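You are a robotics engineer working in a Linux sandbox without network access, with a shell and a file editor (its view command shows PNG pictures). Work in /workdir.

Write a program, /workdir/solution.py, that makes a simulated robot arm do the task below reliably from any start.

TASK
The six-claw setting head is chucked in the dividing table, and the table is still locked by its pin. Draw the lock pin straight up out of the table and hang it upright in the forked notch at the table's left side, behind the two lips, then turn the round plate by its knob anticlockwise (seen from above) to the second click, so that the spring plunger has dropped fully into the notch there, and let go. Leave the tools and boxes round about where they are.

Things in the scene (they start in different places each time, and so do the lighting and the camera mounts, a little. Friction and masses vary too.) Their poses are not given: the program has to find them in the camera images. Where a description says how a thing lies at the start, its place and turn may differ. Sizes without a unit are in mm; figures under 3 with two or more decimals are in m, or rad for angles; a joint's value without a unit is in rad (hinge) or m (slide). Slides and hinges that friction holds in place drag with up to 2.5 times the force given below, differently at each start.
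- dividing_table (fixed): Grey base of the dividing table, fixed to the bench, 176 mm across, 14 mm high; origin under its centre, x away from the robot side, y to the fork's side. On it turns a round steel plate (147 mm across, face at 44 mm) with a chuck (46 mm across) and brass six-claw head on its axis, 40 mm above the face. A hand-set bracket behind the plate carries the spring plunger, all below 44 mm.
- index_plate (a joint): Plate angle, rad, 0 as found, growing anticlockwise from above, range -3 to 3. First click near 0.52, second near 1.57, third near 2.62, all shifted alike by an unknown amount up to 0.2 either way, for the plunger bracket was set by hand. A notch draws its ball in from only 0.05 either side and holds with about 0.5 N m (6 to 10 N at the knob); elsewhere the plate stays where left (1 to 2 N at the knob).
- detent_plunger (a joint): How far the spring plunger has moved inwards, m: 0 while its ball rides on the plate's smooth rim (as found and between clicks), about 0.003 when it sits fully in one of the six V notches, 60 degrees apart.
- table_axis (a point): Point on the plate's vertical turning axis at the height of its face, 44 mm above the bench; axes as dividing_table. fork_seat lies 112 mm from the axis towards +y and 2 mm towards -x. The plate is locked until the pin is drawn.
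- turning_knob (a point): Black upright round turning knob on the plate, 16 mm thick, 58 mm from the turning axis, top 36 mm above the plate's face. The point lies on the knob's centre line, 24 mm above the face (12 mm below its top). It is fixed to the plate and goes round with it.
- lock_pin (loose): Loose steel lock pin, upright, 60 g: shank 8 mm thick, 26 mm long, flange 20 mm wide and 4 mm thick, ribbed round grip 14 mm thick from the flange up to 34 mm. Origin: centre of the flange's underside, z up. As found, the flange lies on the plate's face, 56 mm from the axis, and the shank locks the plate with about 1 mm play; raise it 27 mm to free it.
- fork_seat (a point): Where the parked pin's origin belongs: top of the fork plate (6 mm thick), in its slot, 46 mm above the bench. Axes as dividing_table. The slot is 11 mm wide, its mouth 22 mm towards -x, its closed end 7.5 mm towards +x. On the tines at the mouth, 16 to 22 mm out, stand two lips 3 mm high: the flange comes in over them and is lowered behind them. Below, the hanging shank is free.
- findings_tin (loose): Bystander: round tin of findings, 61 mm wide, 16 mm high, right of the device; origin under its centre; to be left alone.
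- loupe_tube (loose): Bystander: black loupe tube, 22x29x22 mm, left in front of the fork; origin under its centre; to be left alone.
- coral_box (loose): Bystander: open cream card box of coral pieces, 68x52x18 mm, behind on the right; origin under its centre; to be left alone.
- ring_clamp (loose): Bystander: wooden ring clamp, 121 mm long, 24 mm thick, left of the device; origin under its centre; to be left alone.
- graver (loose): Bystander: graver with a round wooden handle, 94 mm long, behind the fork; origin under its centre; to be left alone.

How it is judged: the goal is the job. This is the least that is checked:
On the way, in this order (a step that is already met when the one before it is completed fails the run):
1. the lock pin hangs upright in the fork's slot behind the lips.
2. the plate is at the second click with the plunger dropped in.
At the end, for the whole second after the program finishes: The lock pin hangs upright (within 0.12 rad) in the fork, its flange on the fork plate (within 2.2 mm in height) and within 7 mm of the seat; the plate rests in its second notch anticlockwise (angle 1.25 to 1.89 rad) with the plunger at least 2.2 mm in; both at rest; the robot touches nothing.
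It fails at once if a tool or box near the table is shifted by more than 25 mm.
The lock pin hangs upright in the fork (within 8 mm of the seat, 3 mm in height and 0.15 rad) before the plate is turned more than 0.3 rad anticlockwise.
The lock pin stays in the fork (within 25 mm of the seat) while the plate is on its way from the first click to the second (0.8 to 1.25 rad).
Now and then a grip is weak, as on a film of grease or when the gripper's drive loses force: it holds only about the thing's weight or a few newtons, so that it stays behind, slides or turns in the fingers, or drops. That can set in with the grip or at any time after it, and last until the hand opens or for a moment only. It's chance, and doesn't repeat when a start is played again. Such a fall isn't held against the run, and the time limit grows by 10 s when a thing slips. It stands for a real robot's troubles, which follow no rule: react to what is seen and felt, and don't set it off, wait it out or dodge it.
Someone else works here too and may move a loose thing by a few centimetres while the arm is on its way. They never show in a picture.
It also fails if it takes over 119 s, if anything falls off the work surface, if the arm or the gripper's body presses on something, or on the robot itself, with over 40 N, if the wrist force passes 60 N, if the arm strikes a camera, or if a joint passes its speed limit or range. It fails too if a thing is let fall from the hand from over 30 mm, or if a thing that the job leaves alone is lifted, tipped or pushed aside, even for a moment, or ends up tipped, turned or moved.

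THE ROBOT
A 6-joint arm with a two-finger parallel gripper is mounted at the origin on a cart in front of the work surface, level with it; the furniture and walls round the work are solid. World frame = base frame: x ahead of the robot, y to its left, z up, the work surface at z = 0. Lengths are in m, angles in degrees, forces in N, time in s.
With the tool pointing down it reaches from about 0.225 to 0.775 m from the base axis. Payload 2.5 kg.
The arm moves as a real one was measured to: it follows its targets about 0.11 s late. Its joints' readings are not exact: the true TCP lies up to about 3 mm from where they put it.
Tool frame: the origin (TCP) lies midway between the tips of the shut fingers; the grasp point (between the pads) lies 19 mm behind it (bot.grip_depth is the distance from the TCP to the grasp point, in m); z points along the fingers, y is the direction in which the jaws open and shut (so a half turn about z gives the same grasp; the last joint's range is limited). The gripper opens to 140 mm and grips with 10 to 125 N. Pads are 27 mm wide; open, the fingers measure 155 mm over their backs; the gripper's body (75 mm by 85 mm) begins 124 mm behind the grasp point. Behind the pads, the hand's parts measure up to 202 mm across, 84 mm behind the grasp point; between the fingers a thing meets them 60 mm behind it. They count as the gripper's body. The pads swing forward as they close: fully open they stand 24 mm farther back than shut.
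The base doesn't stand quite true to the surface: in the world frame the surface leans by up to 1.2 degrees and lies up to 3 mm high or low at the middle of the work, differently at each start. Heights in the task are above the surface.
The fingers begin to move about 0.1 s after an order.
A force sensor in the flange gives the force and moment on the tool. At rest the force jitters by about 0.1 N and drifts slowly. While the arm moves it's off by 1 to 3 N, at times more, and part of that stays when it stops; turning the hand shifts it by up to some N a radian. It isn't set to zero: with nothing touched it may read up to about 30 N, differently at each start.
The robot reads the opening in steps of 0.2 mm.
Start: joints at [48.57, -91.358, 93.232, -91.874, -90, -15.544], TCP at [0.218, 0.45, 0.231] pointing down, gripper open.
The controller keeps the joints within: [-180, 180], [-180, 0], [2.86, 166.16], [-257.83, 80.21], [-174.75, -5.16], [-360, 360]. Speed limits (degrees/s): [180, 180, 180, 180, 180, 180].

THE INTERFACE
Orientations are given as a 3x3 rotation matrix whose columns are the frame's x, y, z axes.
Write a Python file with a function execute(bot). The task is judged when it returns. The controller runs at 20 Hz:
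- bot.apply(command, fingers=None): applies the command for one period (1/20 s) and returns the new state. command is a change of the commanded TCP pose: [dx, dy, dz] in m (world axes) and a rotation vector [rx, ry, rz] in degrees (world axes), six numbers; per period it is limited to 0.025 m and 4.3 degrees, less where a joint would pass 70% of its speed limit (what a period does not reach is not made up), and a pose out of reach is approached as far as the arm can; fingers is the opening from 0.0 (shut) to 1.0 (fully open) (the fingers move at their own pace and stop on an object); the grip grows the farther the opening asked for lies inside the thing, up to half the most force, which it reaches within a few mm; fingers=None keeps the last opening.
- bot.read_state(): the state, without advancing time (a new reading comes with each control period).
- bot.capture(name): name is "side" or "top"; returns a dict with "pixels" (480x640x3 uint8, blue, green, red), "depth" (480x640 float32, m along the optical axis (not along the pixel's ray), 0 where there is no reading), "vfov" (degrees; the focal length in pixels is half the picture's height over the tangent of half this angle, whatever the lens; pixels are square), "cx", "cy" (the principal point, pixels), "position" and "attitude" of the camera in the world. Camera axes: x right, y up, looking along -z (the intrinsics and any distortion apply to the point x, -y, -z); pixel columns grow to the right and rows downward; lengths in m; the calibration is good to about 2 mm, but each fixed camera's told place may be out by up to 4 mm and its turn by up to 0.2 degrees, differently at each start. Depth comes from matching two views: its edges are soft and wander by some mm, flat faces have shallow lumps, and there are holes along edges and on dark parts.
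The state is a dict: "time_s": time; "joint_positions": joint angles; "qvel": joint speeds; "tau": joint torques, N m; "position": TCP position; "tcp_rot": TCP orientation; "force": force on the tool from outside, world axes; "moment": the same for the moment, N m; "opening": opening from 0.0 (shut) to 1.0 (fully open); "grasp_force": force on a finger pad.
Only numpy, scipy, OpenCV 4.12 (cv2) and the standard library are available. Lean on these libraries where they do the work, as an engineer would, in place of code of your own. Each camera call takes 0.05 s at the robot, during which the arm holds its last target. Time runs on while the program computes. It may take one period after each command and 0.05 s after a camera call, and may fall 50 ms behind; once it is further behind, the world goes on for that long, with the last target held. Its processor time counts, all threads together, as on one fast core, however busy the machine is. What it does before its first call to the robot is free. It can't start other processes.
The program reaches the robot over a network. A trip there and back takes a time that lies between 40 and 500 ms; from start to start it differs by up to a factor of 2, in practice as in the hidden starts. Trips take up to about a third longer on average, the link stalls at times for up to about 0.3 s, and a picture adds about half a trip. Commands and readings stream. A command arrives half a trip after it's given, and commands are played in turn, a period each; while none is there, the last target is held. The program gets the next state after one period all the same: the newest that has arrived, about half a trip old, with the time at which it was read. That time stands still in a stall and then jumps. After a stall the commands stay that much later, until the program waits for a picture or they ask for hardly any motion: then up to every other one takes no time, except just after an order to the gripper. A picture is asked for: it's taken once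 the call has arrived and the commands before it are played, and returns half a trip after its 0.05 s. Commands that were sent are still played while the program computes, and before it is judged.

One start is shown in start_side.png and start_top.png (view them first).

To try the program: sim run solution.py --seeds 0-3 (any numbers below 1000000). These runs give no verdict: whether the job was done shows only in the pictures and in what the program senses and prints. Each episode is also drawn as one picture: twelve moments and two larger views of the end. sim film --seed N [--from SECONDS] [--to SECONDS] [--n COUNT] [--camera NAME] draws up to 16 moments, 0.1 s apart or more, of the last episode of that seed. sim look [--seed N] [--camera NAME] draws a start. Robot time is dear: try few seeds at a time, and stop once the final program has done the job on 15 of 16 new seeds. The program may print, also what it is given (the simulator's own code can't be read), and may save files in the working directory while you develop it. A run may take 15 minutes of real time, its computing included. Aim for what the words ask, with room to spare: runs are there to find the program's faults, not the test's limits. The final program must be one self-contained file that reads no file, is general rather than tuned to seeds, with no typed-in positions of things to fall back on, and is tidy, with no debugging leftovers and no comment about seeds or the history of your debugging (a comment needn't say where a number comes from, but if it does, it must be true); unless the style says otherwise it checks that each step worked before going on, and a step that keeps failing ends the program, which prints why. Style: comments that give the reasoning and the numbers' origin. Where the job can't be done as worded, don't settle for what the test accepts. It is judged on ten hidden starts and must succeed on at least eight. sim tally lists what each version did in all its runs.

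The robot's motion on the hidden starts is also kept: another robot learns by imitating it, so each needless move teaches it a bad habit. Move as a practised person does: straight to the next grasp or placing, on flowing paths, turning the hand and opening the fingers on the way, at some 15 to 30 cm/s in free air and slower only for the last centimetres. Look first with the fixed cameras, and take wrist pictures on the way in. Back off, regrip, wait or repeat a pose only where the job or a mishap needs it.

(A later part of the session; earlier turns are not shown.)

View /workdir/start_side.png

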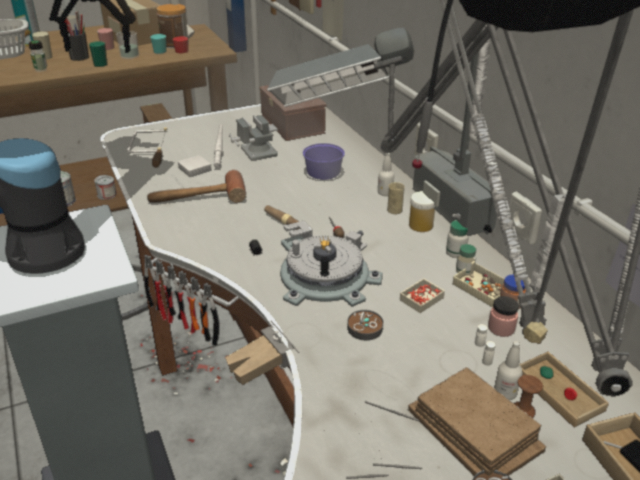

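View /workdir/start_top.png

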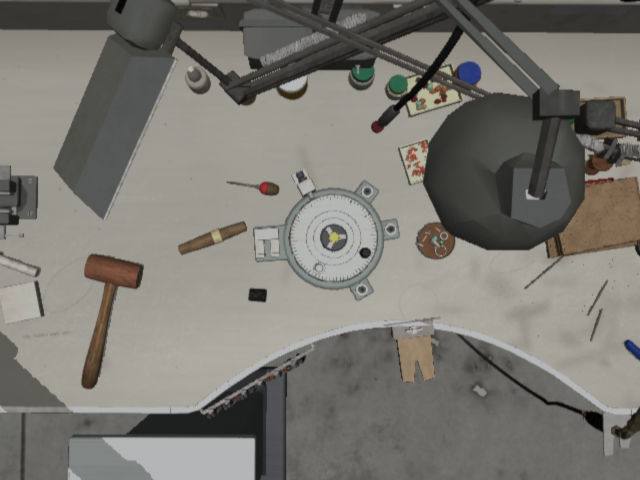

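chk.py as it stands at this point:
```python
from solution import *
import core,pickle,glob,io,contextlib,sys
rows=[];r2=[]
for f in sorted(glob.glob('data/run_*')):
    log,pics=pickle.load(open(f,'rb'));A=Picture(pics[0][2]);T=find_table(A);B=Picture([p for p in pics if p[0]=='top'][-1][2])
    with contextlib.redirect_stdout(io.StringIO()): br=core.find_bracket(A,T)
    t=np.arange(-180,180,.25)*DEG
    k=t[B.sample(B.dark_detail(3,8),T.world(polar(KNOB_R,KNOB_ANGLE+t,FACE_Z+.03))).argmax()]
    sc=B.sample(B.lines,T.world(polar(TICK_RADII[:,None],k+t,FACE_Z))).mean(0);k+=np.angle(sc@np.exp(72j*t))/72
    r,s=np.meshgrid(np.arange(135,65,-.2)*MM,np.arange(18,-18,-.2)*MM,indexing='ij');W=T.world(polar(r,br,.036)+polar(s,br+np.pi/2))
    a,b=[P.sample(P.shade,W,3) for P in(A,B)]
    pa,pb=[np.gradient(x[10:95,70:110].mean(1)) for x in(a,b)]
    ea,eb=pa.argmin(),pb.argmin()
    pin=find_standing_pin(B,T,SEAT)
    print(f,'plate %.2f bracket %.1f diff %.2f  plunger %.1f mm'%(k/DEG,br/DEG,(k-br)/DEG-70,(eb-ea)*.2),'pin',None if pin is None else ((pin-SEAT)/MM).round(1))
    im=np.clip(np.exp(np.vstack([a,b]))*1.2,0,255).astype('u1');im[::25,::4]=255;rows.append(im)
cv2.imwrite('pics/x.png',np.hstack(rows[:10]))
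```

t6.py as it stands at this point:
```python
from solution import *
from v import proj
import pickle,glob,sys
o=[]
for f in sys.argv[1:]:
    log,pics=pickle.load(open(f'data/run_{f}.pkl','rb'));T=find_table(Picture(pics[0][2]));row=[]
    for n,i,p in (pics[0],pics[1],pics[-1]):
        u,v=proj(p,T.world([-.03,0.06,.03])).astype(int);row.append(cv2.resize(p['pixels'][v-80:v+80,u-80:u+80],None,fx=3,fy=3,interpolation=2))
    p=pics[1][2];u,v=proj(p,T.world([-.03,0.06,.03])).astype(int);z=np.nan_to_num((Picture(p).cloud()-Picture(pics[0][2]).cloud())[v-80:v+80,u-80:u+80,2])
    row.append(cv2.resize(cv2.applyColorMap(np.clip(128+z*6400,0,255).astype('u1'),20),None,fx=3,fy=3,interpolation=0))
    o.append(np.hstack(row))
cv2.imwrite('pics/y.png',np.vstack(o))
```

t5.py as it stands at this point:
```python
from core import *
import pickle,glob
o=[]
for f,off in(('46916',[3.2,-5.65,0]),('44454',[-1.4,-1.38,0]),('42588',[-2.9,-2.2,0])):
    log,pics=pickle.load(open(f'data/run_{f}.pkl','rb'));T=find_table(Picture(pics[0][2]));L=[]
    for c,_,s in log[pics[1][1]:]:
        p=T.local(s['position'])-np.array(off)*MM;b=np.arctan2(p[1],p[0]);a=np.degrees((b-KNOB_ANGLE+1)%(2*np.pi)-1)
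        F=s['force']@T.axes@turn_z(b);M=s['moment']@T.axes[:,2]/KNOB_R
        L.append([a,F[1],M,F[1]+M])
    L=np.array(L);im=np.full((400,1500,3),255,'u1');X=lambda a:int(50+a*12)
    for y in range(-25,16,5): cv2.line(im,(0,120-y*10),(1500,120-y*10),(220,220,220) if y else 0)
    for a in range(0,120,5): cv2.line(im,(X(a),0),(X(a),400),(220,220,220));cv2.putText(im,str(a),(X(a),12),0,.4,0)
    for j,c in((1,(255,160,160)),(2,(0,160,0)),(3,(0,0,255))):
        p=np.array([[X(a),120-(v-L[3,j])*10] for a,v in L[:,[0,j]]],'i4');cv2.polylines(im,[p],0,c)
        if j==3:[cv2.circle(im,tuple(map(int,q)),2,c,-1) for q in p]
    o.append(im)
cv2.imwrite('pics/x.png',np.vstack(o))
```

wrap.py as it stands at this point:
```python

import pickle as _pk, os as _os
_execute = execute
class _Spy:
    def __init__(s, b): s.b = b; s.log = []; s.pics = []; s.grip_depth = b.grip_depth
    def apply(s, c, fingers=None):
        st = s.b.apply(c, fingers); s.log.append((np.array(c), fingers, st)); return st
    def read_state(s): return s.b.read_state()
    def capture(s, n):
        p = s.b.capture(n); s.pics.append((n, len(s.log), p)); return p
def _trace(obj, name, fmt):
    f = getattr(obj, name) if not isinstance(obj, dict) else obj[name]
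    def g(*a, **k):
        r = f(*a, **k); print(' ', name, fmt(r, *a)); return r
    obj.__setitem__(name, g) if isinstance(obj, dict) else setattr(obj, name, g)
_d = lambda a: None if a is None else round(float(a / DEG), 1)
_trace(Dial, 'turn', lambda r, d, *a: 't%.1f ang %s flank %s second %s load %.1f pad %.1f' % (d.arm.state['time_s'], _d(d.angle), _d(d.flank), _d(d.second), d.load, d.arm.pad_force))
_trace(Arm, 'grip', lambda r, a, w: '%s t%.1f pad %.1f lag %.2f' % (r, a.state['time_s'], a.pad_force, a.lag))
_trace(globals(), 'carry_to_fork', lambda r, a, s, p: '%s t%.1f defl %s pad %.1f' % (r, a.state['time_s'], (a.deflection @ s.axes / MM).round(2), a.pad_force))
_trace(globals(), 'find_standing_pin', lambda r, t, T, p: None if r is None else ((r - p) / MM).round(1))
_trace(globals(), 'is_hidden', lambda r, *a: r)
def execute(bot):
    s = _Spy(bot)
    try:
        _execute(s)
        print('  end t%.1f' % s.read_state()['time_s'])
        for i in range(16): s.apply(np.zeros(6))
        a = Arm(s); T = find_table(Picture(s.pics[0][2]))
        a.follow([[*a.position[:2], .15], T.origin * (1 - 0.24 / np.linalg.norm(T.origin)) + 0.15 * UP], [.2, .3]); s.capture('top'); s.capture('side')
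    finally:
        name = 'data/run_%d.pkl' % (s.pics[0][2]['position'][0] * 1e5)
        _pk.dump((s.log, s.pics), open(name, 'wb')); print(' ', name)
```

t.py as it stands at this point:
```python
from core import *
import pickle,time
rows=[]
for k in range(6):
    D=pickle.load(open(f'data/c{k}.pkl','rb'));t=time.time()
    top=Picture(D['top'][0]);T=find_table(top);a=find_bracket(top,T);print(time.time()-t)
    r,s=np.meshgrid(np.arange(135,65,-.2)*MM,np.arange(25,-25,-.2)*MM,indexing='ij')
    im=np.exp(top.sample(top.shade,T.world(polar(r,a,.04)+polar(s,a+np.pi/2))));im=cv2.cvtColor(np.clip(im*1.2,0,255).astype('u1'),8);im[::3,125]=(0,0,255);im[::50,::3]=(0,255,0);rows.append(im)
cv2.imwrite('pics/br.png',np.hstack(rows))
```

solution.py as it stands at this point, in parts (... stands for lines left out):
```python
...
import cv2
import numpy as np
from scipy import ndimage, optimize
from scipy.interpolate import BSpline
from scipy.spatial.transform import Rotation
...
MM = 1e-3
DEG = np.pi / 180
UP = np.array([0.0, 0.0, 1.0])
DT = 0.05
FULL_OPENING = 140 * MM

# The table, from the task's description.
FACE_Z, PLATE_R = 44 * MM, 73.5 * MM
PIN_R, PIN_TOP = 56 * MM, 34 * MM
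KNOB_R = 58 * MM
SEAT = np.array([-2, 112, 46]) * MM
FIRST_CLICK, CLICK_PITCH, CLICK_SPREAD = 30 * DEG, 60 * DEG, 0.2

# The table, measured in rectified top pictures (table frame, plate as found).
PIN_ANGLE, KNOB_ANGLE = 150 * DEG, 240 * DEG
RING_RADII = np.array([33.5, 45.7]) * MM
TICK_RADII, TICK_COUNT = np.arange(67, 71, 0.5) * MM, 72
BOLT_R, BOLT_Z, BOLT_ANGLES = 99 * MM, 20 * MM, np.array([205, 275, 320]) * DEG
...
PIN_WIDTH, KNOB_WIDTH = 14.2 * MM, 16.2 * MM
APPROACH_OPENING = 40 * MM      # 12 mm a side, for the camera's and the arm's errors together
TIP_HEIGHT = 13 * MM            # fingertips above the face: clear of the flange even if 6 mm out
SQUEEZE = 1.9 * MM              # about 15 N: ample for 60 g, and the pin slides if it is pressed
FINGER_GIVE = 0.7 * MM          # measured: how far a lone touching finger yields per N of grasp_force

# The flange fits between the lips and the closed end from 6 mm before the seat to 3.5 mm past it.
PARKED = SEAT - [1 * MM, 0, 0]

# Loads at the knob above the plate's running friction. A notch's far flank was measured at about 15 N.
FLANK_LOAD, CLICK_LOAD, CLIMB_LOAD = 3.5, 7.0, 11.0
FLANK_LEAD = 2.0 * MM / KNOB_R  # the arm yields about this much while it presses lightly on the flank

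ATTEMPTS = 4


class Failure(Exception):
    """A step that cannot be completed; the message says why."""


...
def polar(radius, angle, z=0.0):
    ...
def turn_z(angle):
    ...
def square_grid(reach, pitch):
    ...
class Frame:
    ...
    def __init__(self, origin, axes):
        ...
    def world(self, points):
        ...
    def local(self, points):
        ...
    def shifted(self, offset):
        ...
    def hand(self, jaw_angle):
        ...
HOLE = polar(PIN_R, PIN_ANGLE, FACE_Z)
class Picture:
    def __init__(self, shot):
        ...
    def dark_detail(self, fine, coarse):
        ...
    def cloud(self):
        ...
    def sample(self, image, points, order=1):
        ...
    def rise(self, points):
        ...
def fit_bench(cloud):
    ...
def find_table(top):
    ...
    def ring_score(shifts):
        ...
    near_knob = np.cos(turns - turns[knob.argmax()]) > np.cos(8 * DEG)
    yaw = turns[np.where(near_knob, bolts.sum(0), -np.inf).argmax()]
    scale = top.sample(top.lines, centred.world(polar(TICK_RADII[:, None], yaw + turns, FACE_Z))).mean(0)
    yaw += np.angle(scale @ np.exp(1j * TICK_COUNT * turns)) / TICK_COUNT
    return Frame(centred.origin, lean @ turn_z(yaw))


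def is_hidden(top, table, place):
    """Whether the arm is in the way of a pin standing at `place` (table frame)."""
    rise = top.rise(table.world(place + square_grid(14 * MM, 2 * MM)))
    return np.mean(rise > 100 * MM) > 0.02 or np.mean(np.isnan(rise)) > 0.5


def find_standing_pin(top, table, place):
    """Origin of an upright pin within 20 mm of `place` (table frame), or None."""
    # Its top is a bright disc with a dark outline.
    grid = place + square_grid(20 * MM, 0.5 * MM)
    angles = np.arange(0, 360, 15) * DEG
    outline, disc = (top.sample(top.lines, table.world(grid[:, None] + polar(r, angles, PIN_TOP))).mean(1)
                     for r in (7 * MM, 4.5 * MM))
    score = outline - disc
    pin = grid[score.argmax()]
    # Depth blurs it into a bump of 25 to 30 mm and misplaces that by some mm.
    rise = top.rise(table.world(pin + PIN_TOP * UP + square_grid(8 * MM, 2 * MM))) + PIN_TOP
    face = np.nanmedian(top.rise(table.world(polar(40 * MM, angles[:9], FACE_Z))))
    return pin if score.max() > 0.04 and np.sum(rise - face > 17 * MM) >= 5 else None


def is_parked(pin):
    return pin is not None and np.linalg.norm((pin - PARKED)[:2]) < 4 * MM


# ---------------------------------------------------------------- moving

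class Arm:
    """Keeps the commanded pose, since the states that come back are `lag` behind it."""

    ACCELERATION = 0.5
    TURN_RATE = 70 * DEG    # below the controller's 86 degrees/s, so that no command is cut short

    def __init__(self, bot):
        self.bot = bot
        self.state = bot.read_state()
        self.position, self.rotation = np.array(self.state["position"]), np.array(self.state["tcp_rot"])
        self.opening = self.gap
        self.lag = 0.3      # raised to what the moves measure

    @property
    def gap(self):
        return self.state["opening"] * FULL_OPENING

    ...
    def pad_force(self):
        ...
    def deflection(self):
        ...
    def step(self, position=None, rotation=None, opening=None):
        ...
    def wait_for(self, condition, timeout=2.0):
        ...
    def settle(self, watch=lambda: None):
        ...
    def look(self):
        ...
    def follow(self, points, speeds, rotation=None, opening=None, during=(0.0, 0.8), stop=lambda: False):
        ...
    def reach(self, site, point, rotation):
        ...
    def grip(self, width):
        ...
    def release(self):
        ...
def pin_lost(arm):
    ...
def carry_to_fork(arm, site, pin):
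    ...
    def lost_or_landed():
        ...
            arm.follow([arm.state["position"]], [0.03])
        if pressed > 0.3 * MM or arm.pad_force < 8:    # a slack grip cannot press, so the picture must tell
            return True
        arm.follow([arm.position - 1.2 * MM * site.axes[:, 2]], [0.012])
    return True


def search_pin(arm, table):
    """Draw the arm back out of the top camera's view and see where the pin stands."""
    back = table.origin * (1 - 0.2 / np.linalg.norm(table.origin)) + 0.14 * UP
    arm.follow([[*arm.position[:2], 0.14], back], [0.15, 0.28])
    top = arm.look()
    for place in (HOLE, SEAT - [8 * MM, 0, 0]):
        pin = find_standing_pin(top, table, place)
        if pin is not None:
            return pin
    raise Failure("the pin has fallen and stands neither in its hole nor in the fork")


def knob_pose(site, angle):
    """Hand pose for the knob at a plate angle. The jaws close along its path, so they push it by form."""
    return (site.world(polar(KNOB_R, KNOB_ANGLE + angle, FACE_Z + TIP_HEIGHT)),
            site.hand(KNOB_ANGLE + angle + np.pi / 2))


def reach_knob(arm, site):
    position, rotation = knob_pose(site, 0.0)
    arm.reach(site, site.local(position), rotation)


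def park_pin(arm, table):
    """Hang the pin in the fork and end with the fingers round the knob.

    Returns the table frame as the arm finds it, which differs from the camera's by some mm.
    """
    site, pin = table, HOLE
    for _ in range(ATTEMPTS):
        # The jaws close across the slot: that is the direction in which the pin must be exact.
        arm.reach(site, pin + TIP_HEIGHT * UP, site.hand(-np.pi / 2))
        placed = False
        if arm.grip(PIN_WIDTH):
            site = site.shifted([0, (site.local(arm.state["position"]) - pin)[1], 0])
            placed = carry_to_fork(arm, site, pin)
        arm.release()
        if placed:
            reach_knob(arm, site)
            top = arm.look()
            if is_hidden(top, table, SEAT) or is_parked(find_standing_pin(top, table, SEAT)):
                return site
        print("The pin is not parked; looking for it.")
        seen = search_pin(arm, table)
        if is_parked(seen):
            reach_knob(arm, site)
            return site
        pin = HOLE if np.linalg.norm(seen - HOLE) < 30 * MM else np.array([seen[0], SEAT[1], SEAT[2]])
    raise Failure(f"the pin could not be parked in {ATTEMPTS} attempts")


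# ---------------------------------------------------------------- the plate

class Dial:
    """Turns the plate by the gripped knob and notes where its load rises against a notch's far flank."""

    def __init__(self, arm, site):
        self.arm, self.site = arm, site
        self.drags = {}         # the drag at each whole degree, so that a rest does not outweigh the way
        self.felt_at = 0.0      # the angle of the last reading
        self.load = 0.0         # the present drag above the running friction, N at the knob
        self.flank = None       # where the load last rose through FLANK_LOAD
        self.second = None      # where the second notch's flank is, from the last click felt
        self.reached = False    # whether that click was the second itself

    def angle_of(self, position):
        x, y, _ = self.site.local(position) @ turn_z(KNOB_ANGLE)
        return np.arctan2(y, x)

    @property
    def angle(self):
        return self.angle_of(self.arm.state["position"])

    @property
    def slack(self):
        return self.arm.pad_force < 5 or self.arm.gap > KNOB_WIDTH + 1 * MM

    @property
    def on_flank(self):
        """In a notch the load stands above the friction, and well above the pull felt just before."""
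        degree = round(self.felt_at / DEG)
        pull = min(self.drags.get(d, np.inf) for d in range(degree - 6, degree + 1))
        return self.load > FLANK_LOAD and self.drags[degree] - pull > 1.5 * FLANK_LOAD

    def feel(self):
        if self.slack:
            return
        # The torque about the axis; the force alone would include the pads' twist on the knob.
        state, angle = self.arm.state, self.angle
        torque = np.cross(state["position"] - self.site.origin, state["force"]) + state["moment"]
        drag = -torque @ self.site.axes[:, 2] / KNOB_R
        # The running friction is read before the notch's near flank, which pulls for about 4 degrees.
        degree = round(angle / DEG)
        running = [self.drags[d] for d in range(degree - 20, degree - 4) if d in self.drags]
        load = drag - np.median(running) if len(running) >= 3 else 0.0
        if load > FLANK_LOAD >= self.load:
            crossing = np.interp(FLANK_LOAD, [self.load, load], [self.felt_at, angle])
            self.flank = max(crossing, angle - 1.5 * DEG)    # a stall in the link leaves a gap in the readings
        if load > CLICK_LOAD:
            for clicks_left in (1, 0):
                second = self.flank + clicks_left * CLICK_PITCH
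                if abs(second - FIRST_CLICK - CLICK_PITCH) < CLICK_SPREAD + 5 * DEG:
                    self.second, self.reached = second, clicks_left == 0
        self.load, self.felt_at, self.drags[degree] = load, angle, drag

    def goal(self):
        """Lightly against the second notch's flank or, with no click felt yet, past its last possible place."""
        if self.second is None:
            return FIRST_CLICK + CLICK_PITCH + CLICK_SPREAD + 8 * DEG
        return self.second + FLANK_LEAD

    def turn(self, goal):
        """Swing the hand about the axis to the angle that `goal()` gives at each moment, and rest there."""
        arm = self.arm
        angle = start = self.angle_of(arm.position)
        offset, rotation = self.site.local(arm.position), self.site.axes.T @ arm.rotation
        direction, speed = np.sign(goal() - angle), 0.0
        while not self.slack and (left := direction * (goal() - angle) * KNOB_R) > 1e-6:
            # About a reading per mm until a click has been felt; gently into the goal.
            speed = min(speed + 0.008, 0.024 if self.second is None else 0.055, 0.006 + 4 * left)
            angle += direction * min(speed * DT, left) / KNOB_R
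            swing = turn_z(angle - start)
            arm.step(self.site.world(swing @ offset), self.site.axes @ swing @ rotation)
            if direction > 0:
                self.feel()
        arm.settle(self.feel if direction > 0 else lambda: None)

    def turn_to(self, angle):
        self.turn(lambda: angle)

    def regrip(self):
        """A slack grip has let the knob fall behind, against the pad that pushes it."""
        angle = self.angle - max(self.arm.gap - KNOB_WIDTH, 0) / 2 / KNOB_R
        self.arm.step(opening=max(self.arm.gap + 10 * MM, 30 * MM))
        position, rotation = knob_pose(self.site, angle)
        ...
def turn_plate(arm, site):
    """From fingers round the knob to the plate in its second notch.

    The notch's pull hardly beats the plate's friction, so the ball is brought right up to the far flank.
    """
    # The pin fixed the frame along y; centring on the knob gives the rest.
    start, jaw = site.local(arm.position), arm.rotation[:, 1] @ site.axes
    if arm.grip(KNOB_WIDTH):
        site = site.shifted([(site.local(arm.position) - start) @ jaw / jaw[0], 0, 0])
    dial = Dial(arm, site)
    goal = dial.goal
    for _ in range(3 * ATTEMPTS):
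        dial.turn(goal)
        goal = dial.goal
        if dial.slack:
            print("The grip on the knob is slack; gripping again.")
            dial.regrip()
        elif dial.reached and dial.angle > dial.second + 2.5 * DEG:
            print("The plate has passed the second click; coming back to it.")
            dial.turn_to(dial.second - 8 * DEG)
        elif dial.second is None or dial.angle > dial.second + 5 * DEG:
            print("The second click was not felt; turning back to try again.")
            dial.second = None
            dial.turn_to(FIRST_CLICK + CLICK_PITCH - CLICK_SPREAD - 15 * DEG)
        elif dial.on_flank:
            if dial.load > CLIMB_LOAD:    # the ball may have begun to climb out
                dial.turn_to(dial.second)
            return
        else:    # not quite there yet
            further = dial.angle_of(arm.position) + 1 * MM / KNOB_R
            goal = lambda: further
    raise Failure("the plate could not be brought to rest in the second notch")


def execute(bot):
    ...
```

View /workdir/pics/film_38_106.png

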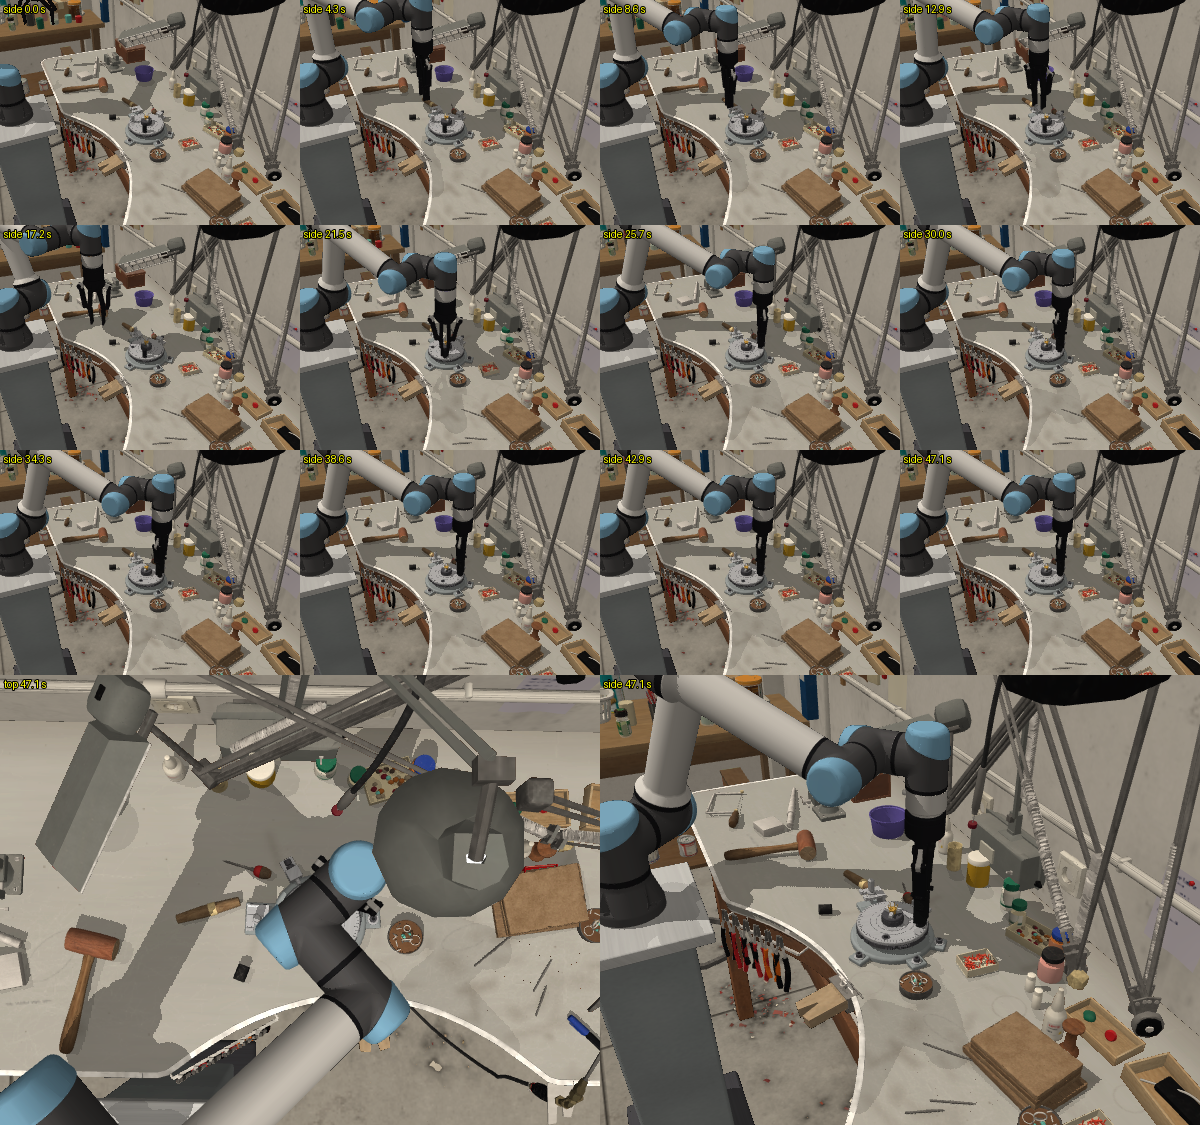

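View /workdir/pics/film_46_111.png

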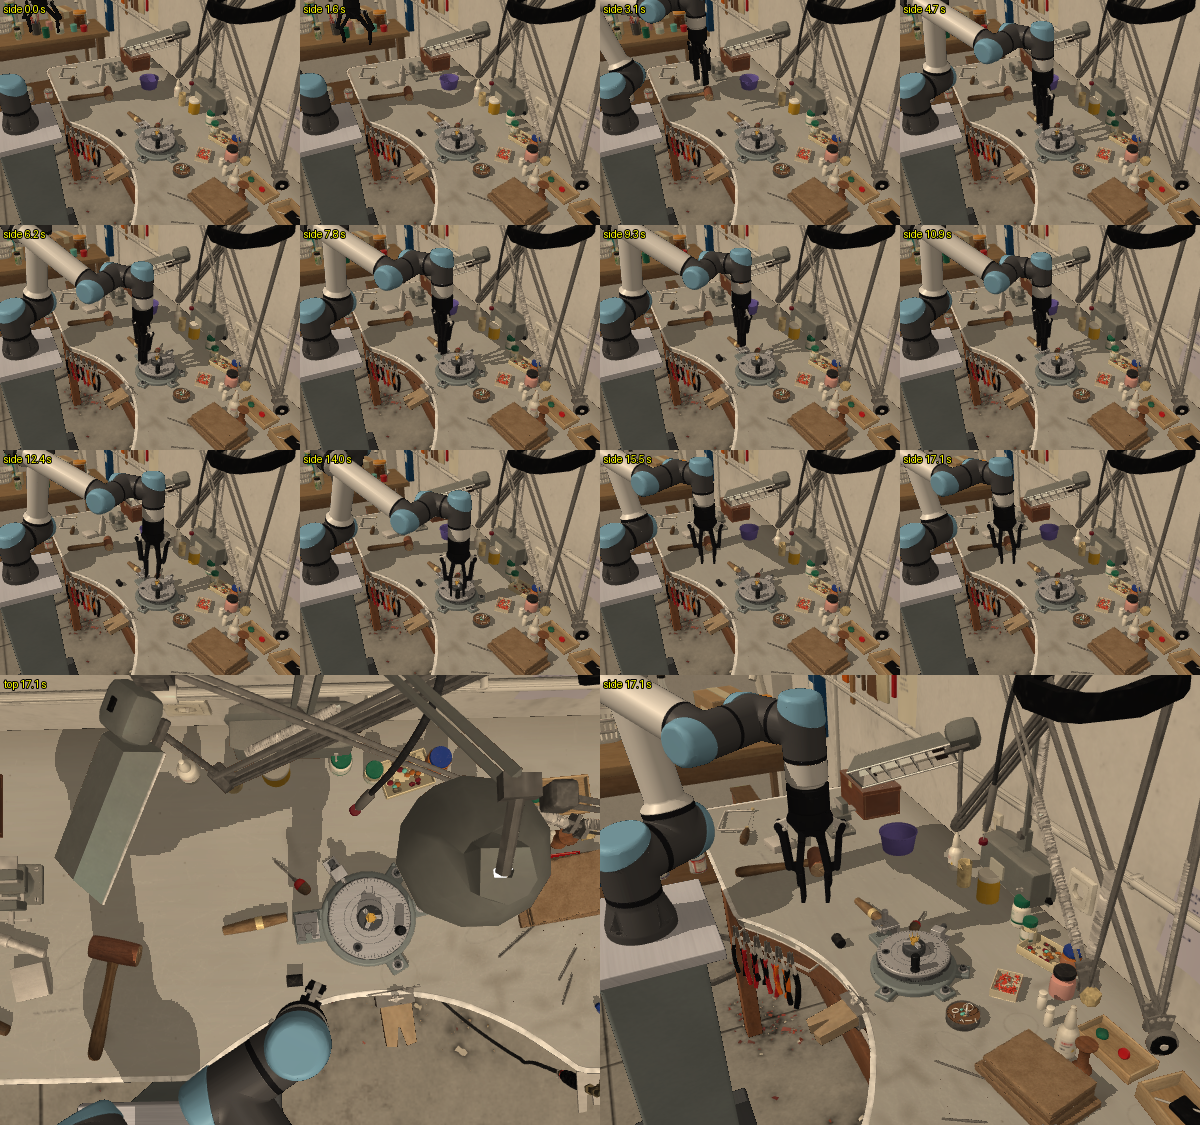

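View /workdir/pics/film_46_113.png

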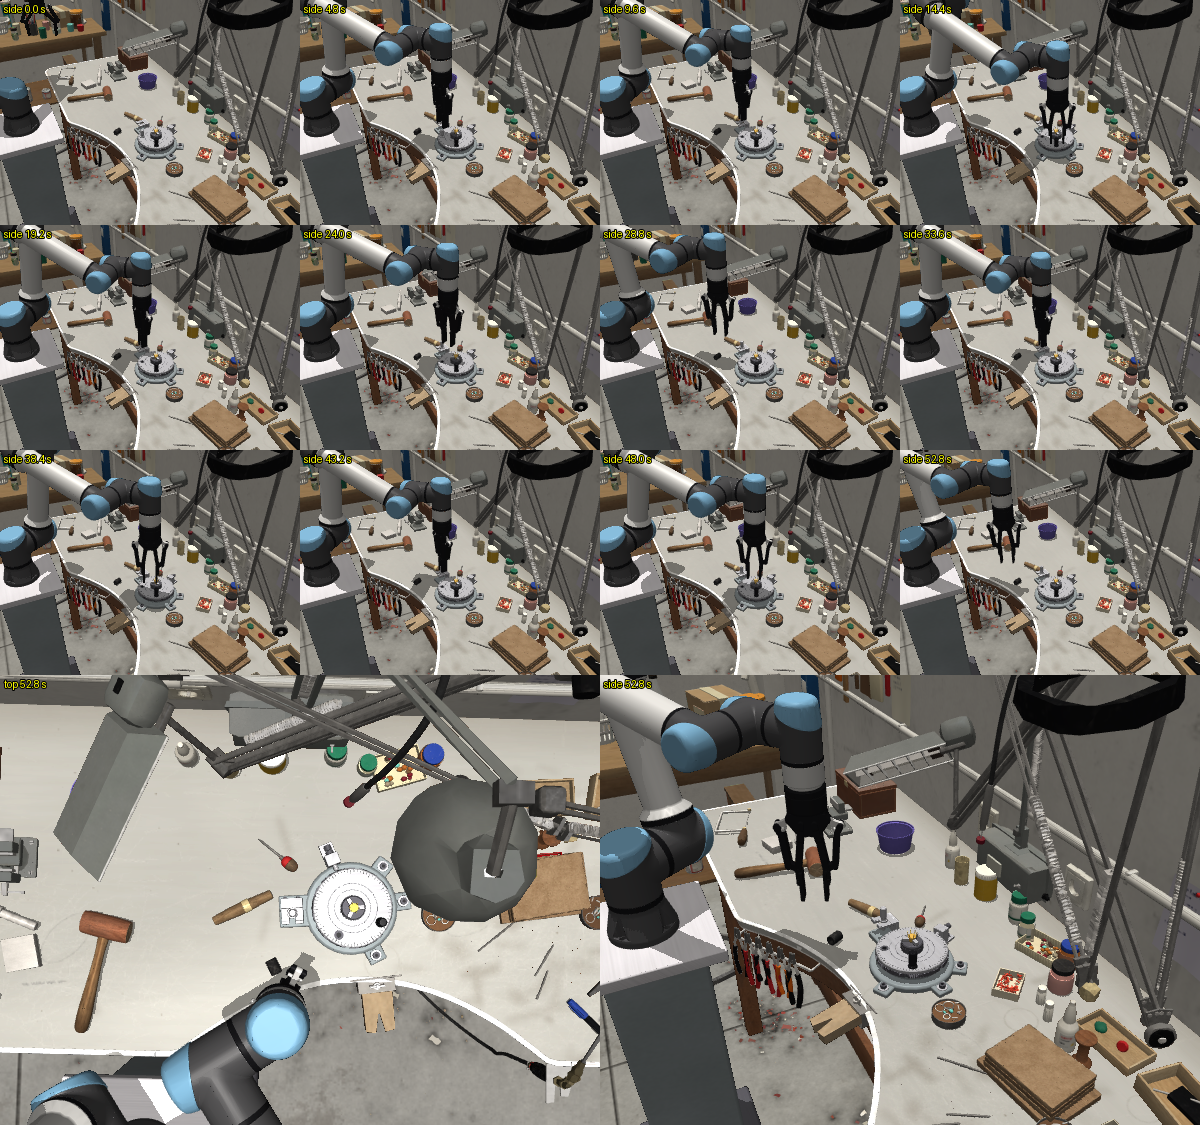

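```bash
cd /workdir; mkdir -p old; mv data/run_* old/; cat solution.py wrap.py > dev.py; sed -i 's/^ATTEMPTS = 4/ATTEMPTS = 2/' dev.py; sim run dev.py --seeds 106,111,113; cat > t8.py <<'E'
from solution import *
import pickle,glob
o=[]
for f in sorted(glob.glob('data/run_*')):
    log,pics=pickle.load(open(f,'rb'));T=find_table(Picture(pics[0][2]));row=[]
    tops=[p for p in pics if p[0]=='top']
    for n,i,p in tops[:2]+tops[-1:]:
        P=Picture(p);a=np.arange(30,-30,-.2)*MM;X,Y=np.meshgrid(a,a,indexing='ij');W=T.world(SEAT+np.stack([X,Y,0*X+PIN_TOP],-1))
        im=cv2.cvtColor(np.clip(np.exp(P.sample(P.shade,W,3))-10,0,255).astype('u1'),8);im[150,::3]=im[::3,150]=(0,0,255)
        row+=[im,cv2.applyColorMap(np.clip(np.nan_to_num(P.rise(W)+.04)*5000,0,255).astype('u1'),20)]
    o.append(np.hstack(row));print(f)
cv2.imwrite('pics/y.png',np.vstack(o))
E
python3 t8.py
```

View /workdir/pics/y.png

```text
seed 106: ran (40.66 s, 0.17 s of it while the program computed)
  peaks (forces smoothed over 0.04 s; joint_speed as a share of its limit): {'wrist_N': 27.7, 'joint_speed': 0.45}
  printed:
      grip True t7.0 pad 11.1 lag 0.65
      carry_to_fork True t10.6 defl [ 0.47 -0.34  0.84] pad 15.3
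      is_hidden False
      find_standing_pin None
    The pin is not parked; looking for it.
      find_standing_pin None
      find_standing_pin [ 7.5 -2.   0. ]
      grip True t20.8 pad 12.7 lag 0.65
      turn t25.2 ang 102.5 flank 82.4 second 74.7 load 0.4 pad 15.7
    The plate has passed the second click; coming back to it.
      turn t27.0 ang 67.8 flank 82.4 second 74.7 load 0.4 pad 16.9
      turn t28.3 ang 76.7 flank 82.4 second 74.7 load -0.8 pad 16.9
      turn t29.1 ang 77.6 flank 82.4 second 74.7 load -0.1 pad 16.9
    The plate has passed the second click; coming back to it.
      turn t30.4 ang 67.5 flank 82.4 second 74.7 load -0.1 pad 17.0
      turn t31.7 ang 76.9 flank 82.4 second 74.7 load -1.6 pad 16.9
      turn t32.6 ang 77.6 flank 82.4 second 74.7 load 0.5 pad 16.9
    The plate has passed the second click; coming back to it.
      turn t33.9 ang 67.5 flank 82.4 second 74.7 load 0.5 pad 17.0
      turn t35.2 ang 76.6 flank 82.4 second 74.7 load 0.7 pad 16.9
    Stopped: the plate could not be brought to rest in the second notch.
      end t35.2
      data/run_39521.pkl
seed 111: ran (19.47 s, 0.2 s of it while the program computed)
  peaks (forces smoothed over 0.04 s; joint_speed as a share of its limit): {'wrist_N': 13.53, 'joint_speed': 0.44}
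  printed:
      grip True t6.7 pad 12.0 lag 0.40
      carry_to_fork True t10.2 defl [ 0.36 -0.42  0.92] pad 16.5
      is_hidden False
      find_standing_pin None
    The pin is not parked; looking for it.
      find_standing_pin None
      find_standing_pin None
    Stopped: the pin has fallen and stands neither in its hole nor in the fork.
      end t15.6
      data/run_45413.pkl
seed 113: ran (31.86 s, 0.14 s of it while the program computed)
  peaks (forces smoothed over 0.04 s; joint_speed as a share of its limit): {'wrist_N': 12.46, 'joint_speed': 0.45}
  printed:
      grip True t6.7 pad 13.7 lag 0.50
      carry_to_fork True t10.2 defl [ 0.29 -0.31  0.72] pad 16.0
      is_hidden False
      find_standing_pin [ -0.5 -13.5   0. ]
    The pin is not parked; looking for it.
      find_standing_pin None
      find_standing_pin [  7.5 -13.5   0. ]
      grip True t19.8 pad 11.8 lag 0.50
      carry_to_fork True t21.8 defl [ 0.34 -0.36  0.85] pad 16.1
      is_hidden False
      find_standing_pin [  0. -14.   0.]
    The pin is not parked; looking for it.
      find_standing_pin None
      find_standing_pin [  8. -14.   0.]
    Stopped: the pin could not be parked in 2 attempts.
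      end t27.6
      data/run_46082.pkl
seed 106 drawn, picture: /workdir/pics/film_49_106.png
seed 111 drawn, picture: /workdir/pics/film_49_111.png
seed 113 drawn, picture: /workdir/pics/film_49_113.png
3 run
data/run_39521.pkl
data/run_45413.pkl
data/run_46082.pkl
```

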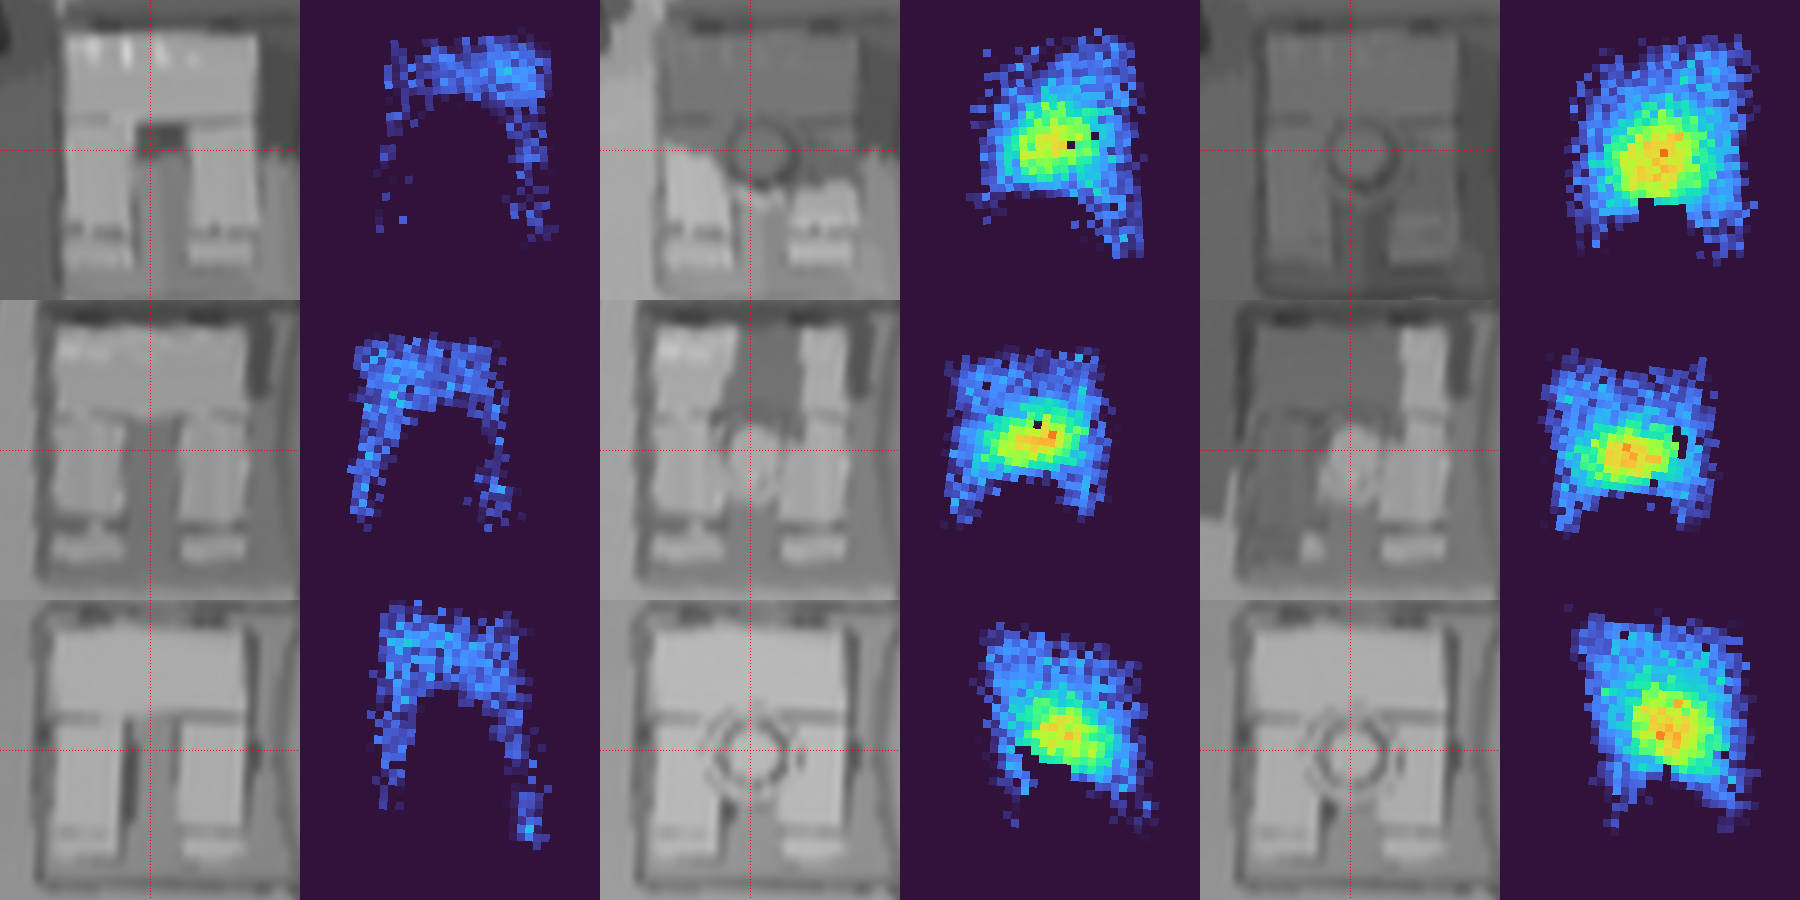

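```bash
cd /workdir; cat > t5.py <<'E'
from solution import *
import pickle,glob,sys
o=[]
for f in sys.argv[1:]:
    log,pics=pickle.load(open(f,'rb'));T=find_table(Picture(pics[0][2]));L=[]
    ks=[i for i,l in enumerate(log) if l[1] and abs(l[1]*FULL_OPENING-(KNOB_WIDTH-2*MM))<.3*MM]
    if not ks: continue
    i0=ks[0]+10;site=T.shifted(T.local(log[i0][2]['position'])-polar(KNOB_R,KNOB_ANGLE,.057))
    for c,_,s in log[i0:i0+(130 if '395' in f else 110)]:
        x,y,_=site.local(s['position'])@turn_z(KNOB_ANGLE);a=np.arctan2(y,x)/DEG
        L.append([a,-(np.cross(s['position']-site.origin,s['force'])+s['moment'])@T.axes[:,2]/KNOB_R])
    L=np.array(L);im=np.full((260,900,3),255,'u1');X=lambda a:int(20+a*8)
    for y in range(0,26,5): cv2.line(im,(0,220-y*8),(1500,220-y*8),(220,220,220) if y else 0)
    for a in range(0,120,10): cv2.line(im,(X(a),0),(X(a),400),(220,220,220));cv2.putText(im,str(a),(X(a),12),0,.4,0)
    p=np.array([[X(a),220-(v-L[0,1])*8] for a,v in L],'i4');cv2.polylines(im,[p],0,(0,0,255));[cv2.circle(im,tuple(map(int,q)),2,(0,0,255),-1) for q in p]
    cv2.putText(im,f,(10,250),0,.5,0);o.append(im)
if len(o)%2:o.append(o[0]*0)
cv2.imwrite('pics/x.png',np.vstack([np.hstack(o[i:i+2]) for i in range(0,len(o),2)]))
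E
python3 t5.py data/run_39521.pkl old/run*
```

View /workdir/pics/x.png

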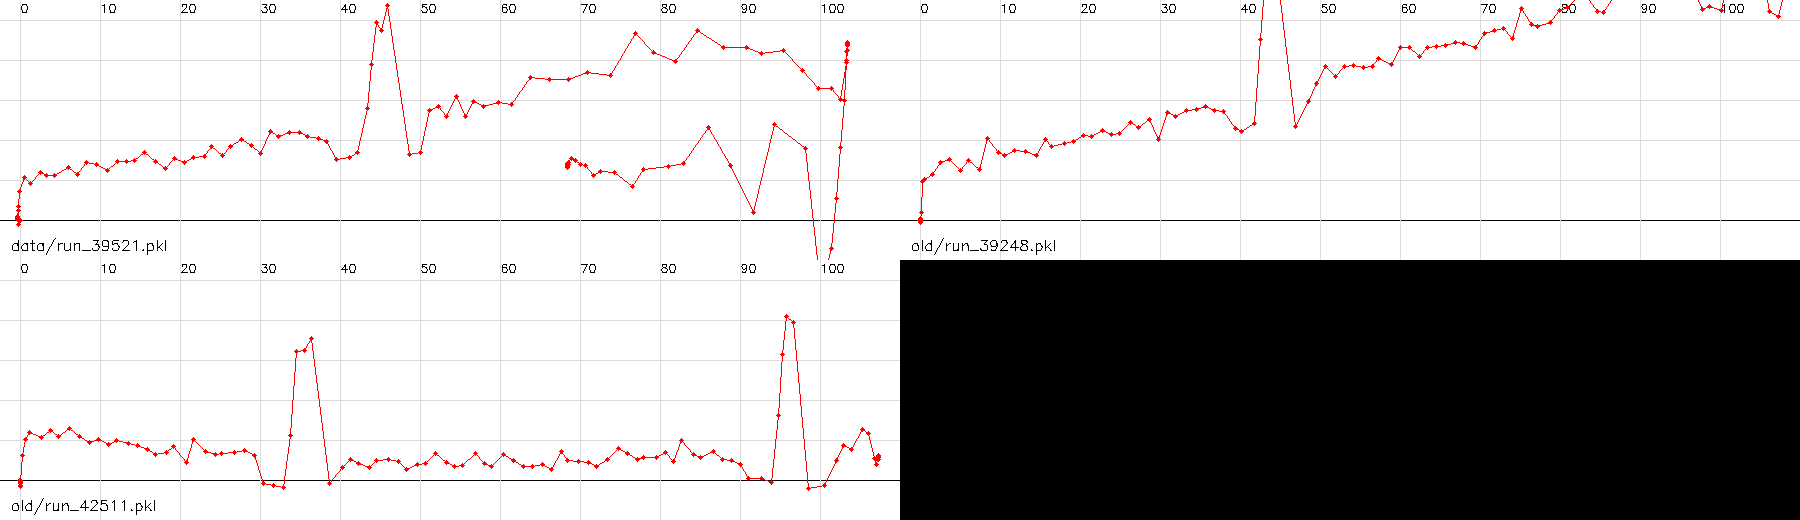

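```bash
cd /workdir; python3 - <<'E'
s=open('solution.py').read()
def rep(a,b):
    global s
    assert s.count(a)==1,a
    s=s.replace(a,b)
def between(a,b,new):
    global s
    i=s.index(a);j=s.index(b,i);s=s[:i]+new+s[j:]
between("# Loads at the knob above","FLANK_LEAD","""# Going into a notch the drag at the knob sinks for about 4 degrees, then rises by about 19 N against
# the far flank (measured). These are rises, in N: on the flank, surely a click, about to climb out.
FLANK_LOAD, CLICK_LOAD, CLIMB_LOAD = 7.0, 11.0, 15.0
""")
between("def is_hidden","# ---------------------------------------------------------------- moving",'''def is_hidden(top, table, place):
    """Whether the arm is in the way of a pin standing at `place` (table frame)."""
    rise = top.rise(table.world(place + square_grid(14 * MM, 2 * MM)))
    return np.mean(rise > 100 * MM) > 0.02 or np.mean(np.isnan(rise)) > 0.5


def find_bump(top, table, place):
    """Rough origin of a pin that stands near `place` (table frame), or None.

    Depth blurs its 34 mm to about 28 and misplaces it by up to about 6 mm, but shadows do not affect it.
    A pin lying there would be 20 mm high at most, and is blurred too.
    """
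    grid = place + square_grid(18 * MM, 1.5 * MM)
    face = np.nanmedian(top.rise(table.world(polar(40 * MM, np.arange(0, 130, 5) * DEG, FACE_Z))))
    height = top.rise(table.world(grid + PIN_TOP * UP)) + PIN_TOP - face
    bump = grid[height > 17 * MM]
    return bump.mean(0) if len(bump) >= 8 and np.ptp(bump, axis=0).max() < 30 * MM else None


def find_pin_in_slot(top, table):
    """Origin of the pin standing in the fork's slot, or None, and whether its outline was clear."""
    bump = find_bump(top, table, SEAT - [5 * MM, 0, 0])
    if bump is None:
        return None, False
    # Its top is a bright disc with a dark outline, which scores 0.06 to 0.08 unless a shadow crosses it.
    grid = np.array([bump[0], *SEAT[1:]]) + square_grid(8 * MM, 0.5 * MM)
    grid = grid[np.abs(grid[:, 1] - SEAT[1]) < 2.6 * MM]
    angles = np.arange(0, 360, 15) * DEG
    outline, disc = (top.sample(top.lines, table.world(grid[:, None] + polar(r, angles, PIN_TOP))).mean(1)
                     for r in (7 * MM, 4.5 * MM))
    score = outline - disc
    return np.array([grid[score.argmax(), 0], *SEAT[1:]]), score.max() > 0.055


def is_seated(pin):
    return abs(pin[0] - PARKED[0]) < 4 * MM


''')
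between("def search_pin","def knob_pose",'''def search_pin(arm, table):
    """Draw the arm back out of the top camera's view. Where the pin stands, and whether it is surely parked."""
    back = table.origin * (1 - 0.2 / np.linalg.norm(table.origin)) + 0.14 * UP
    arm.follow([[*arm.position[:2], 0.14], back], [0.15, 0.28])
    top = arm.look()
    if find_bump(top, table, HOLE) is not None:
        return HOLE, False
    pin, clear = find_pin_in_slot(top, table)
    if pin is None:
        raise Failure("the pin has fallen and stands neither in its hole nor in the fork")
    return pin, clear and is_seated(pin)


def shows_pin_parked(top, table):
    """Check a placing that was felt to work. Only a clear view can overrule what was felt."""
    if is_hidden(top, table, SEAT):
        return True
    pin, clear = find_pin_in_slot(top, table)
    return pin is not None and (is_seated(pin) or not clear)


''')
between("            top = arm.look()\n            if is_hidden","    raise Failure(f\"the pin could not",'''            if shows_pin_parked(arm.look(), table):
                return site
        print("The pin is not parked; looking for it.")
        pin, parked = search_pin(arm, table)
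        if parked:
            reach_knob(arm, site)
            return site
''')
between("    def __init__(self, arm, site):\n        self.arm, self.site","    def angle_of",'''    def __init__(self, arm, site, untouched):
        self.arm, self.site = arm, site
        self.untouched = untouched  # a state that gives the force sensor's offset
        self.readings = []          # (angle, drag at the knob in N)
        self.load = 0.0             # how far the drag has risen within the last 5 degrees
        self.flank = None           # where the load last rose through FLANK_LOAD
        self.second = None          # where the second notch's flank is, from the last click felt
        self.reached = False        # whether that click was the second itself

''')
between("    @property\n    def on_flank","    def goal(self)",'''    def feel(self):
        if self.slack:
            return
        # The torque about the axis; the force alone would include the pads' twist on the knob.
        state, angle = self.arm.state, self.angle
        force, moment = (state[key] - self.untouched[key] for key in ("force", "moment"))
        torque = np.cross(state["position"] - self.site.origin, force) + moment
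        drag = -torque @ self.site.axes[:, 2] / KNOB_R
        # Keep the reading before, however far back: a stall in the link leaves a gap.
        self.readings = [r for r in self.readings[:-1] if r[0] > angle - 5 * DEG] + self.readings[-1:]
        load = drag - min([drag] + [r[1] for r in self.readings])
        if load > FLANK_LOAD >= self.load:
            crossing = np.interp(FLANK_LOAD, [self.load, load], [self.readings[-1][0], angle])
            self.flank = max(crossing, angle - 1.5 * DEG)
        if load > CLICK_LOAD:
            expected, spread = (SECOND_CLICK, CLICK_SPREAD) if self.second is None else (self.second, 0.0)
            for clicks_left in (1, 0):
                second = self.flank + clicks_left * CLICK_PITCH
                if abs(second - expected) < spread + 5 * DEG:
                    self.second, self.reached = second, clicks_left == 0
        self.load = load
        self.readings.append((angle, drag))

''')
rep("FIRST_CLICK, CLICK_PITCH, CLICK_SPREAD = 30 * DEG, 60 * DEG, 0.2","SECOND_CLICK, CLICK_PITCH, CLICK_SPREAD = 90 * DEG, 60 * DEG, 0.2")
s=s.replace("FIRST_CLICK + CLICK_PITCH","SECOND_CLICK")
rep("0.024 if self.second is None else 0.055","0.024 if self.second is None else 0.045")
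rep('''    def turn_to(self, angle):
        self.turn(lambda: angle)
''','''    def turn_back(self, angle):
        self.turn(lambda: angle)
        self.readings, self.load, self.reached = [], 0.0, False
''')
s=s.replace("dial.turn_to(","dial.turn_back(")
rep("dial.second - 8 * DEG","dial.second - 10 * DEG")
rep("elif dial.on_flank:","elif dial.load > FLANK_LOAD and dial.angle > dial.second - 2 * DEG:")
rep("""    start, jaw = site.local(arm.position), arm.rotation[:, 1] @ site.axes
""","""    untouched, start, jaw = arm.state, site.local(arm.position), arm.rotation[:, 1] @ site.axes
""")
rep("Dial(arm, site)\n","Dial(arm, site, untouched)\n")
open('solution.py','w').write(s)
w=open('wrap.py').read()
w=w.replace("_trace(globals(), 'find_standing_pin', lambda r, t, T, p: None if r is None else ((r - p) / MM).round(1))","_trace(globals(), 'find_pin_in_slot', lambda r, t, T: None if r[0] is None else (round((r[0] - SEAT)[0] / MM, 1), bool(r[1])))")
open('wrap.py','w').write(w)
c=open('chk.py').read().replace("find_standing_pin(B,T,SEAT)","find_pin_in_slot(B,T)[0]");open('chk.py','w').write(c)
E
cat > t9.py <<'E'
from solution import *
import pickle,glob
for f in sorted(glob.glob('data/run_*')+glob.glob('old/run_*')):
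    log,pics=pickle.load(open(f,'rb'));T=find_table(Picture(pics[0][2]));print(f)
    for n,i,p in pics:
        if n!='top':continue
        P=Picture(p);h=find_bump(P,T,HOLE);b=find_bump(P,T,SEAT-[.005,0,0]);q,c=find_pin_in_slot(P,T)
        r=lambda v,o:None if v is None else ((v-o)[:2]/MM).round(1)
        print('   hole',r(h,HOLE),'bump',r(b,SEAT),'pin',r(q,SEAT),c,'hidden',is_hidden(P,T,SEAT))
for k in range(6):
    for p in pickle.load(open(f'data/c{k}.pkl','rb'))['top']:
        P=Picture(p);T=find_table(P);print(r(find_bump(P,T,HOLE),HOLE),find_pin_in_slot(P,T)[0],end='; ')
    print()
E
python3 t9.py
```

```text
data/run_39521.pkl
   hole [ 2.2 -0.7] bump None pin None False hidden False
   hole None bump [1.5 0.2] pin [0. 0.] False hidden False
   hole None bump [-0.7  0.3] pin [-0.2  0. ] False hidden False
   hole None bump [-1.7 -1. ] pin [-0.2  0. ] False hidden False
data/run_45413.pkl
   hole [-1.9 -0.6] bump None pin None False hidden False
   hole None bump [2.1 2.2] pin [0.1 0. ] False hidden False
   hole None bump [2.7 6.3] pin [0.7 0. ] False hidden False
   hole None bump [-1.1  4. ] pin [-0.1  0. ] False hidden False
data/run_46082.pkl
   hole [-1.1  0.9] bump None pin None False hidden False
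   hole None bump [ 3.3 -3.4] pin [-0.7  0. ] False hidden False
   hole None bump [ 4.9 -4.2] pin [-0.6  0. ] False hidden False
   hole None bump [ 4.8 -2.5] pin [-0.7  0. ] False hidden False
   hole None bump [ 4.1 -3.1] pin [-0.4  0. ] False hidden False
   hole None bump [ 4.8 -4. ] pin [-0.7  0. ] False hidden False
old/run_39248.pkl
   hole [1.4 1.1] bump None pin None False hidden False
   hole None bump [ 0.4 -1.7] pin [-0.1  0. ] True hidden False
   hole None bump [-2.7  0.9] pin [-0.2  0. ] True hidden False
old/run_42511.pkl
   hole [-1.5  3.4] bump None pin None False hidden False
   hole None bump [-2.1 -1. ] pin [-1.1  0. ] True hidden False
   hole None bump [-1.3 -0. ] pin [-0.8  0. ] True hidden False
[ 5.4 -1.2] None; [1.3 1.9] None; [-0.3  1.9] None; 
[ 1.4 -1.3] None; [ 0.7 -3.4] None; [ 1.5 -3.9] None; 
[1.3 1.5] None; [-0.3 -1.2] None; [3.  1.7] None; 
[1.2 0.1] None; [2.8 5.4] None; [1.2 2.1] None; 
[5.9 1. ] None; [-0.   3.3] None; [7.  0.1] None; 
[3.5 2.9] None; [1.8 0.9] None; [2.9 1.1] None;
```

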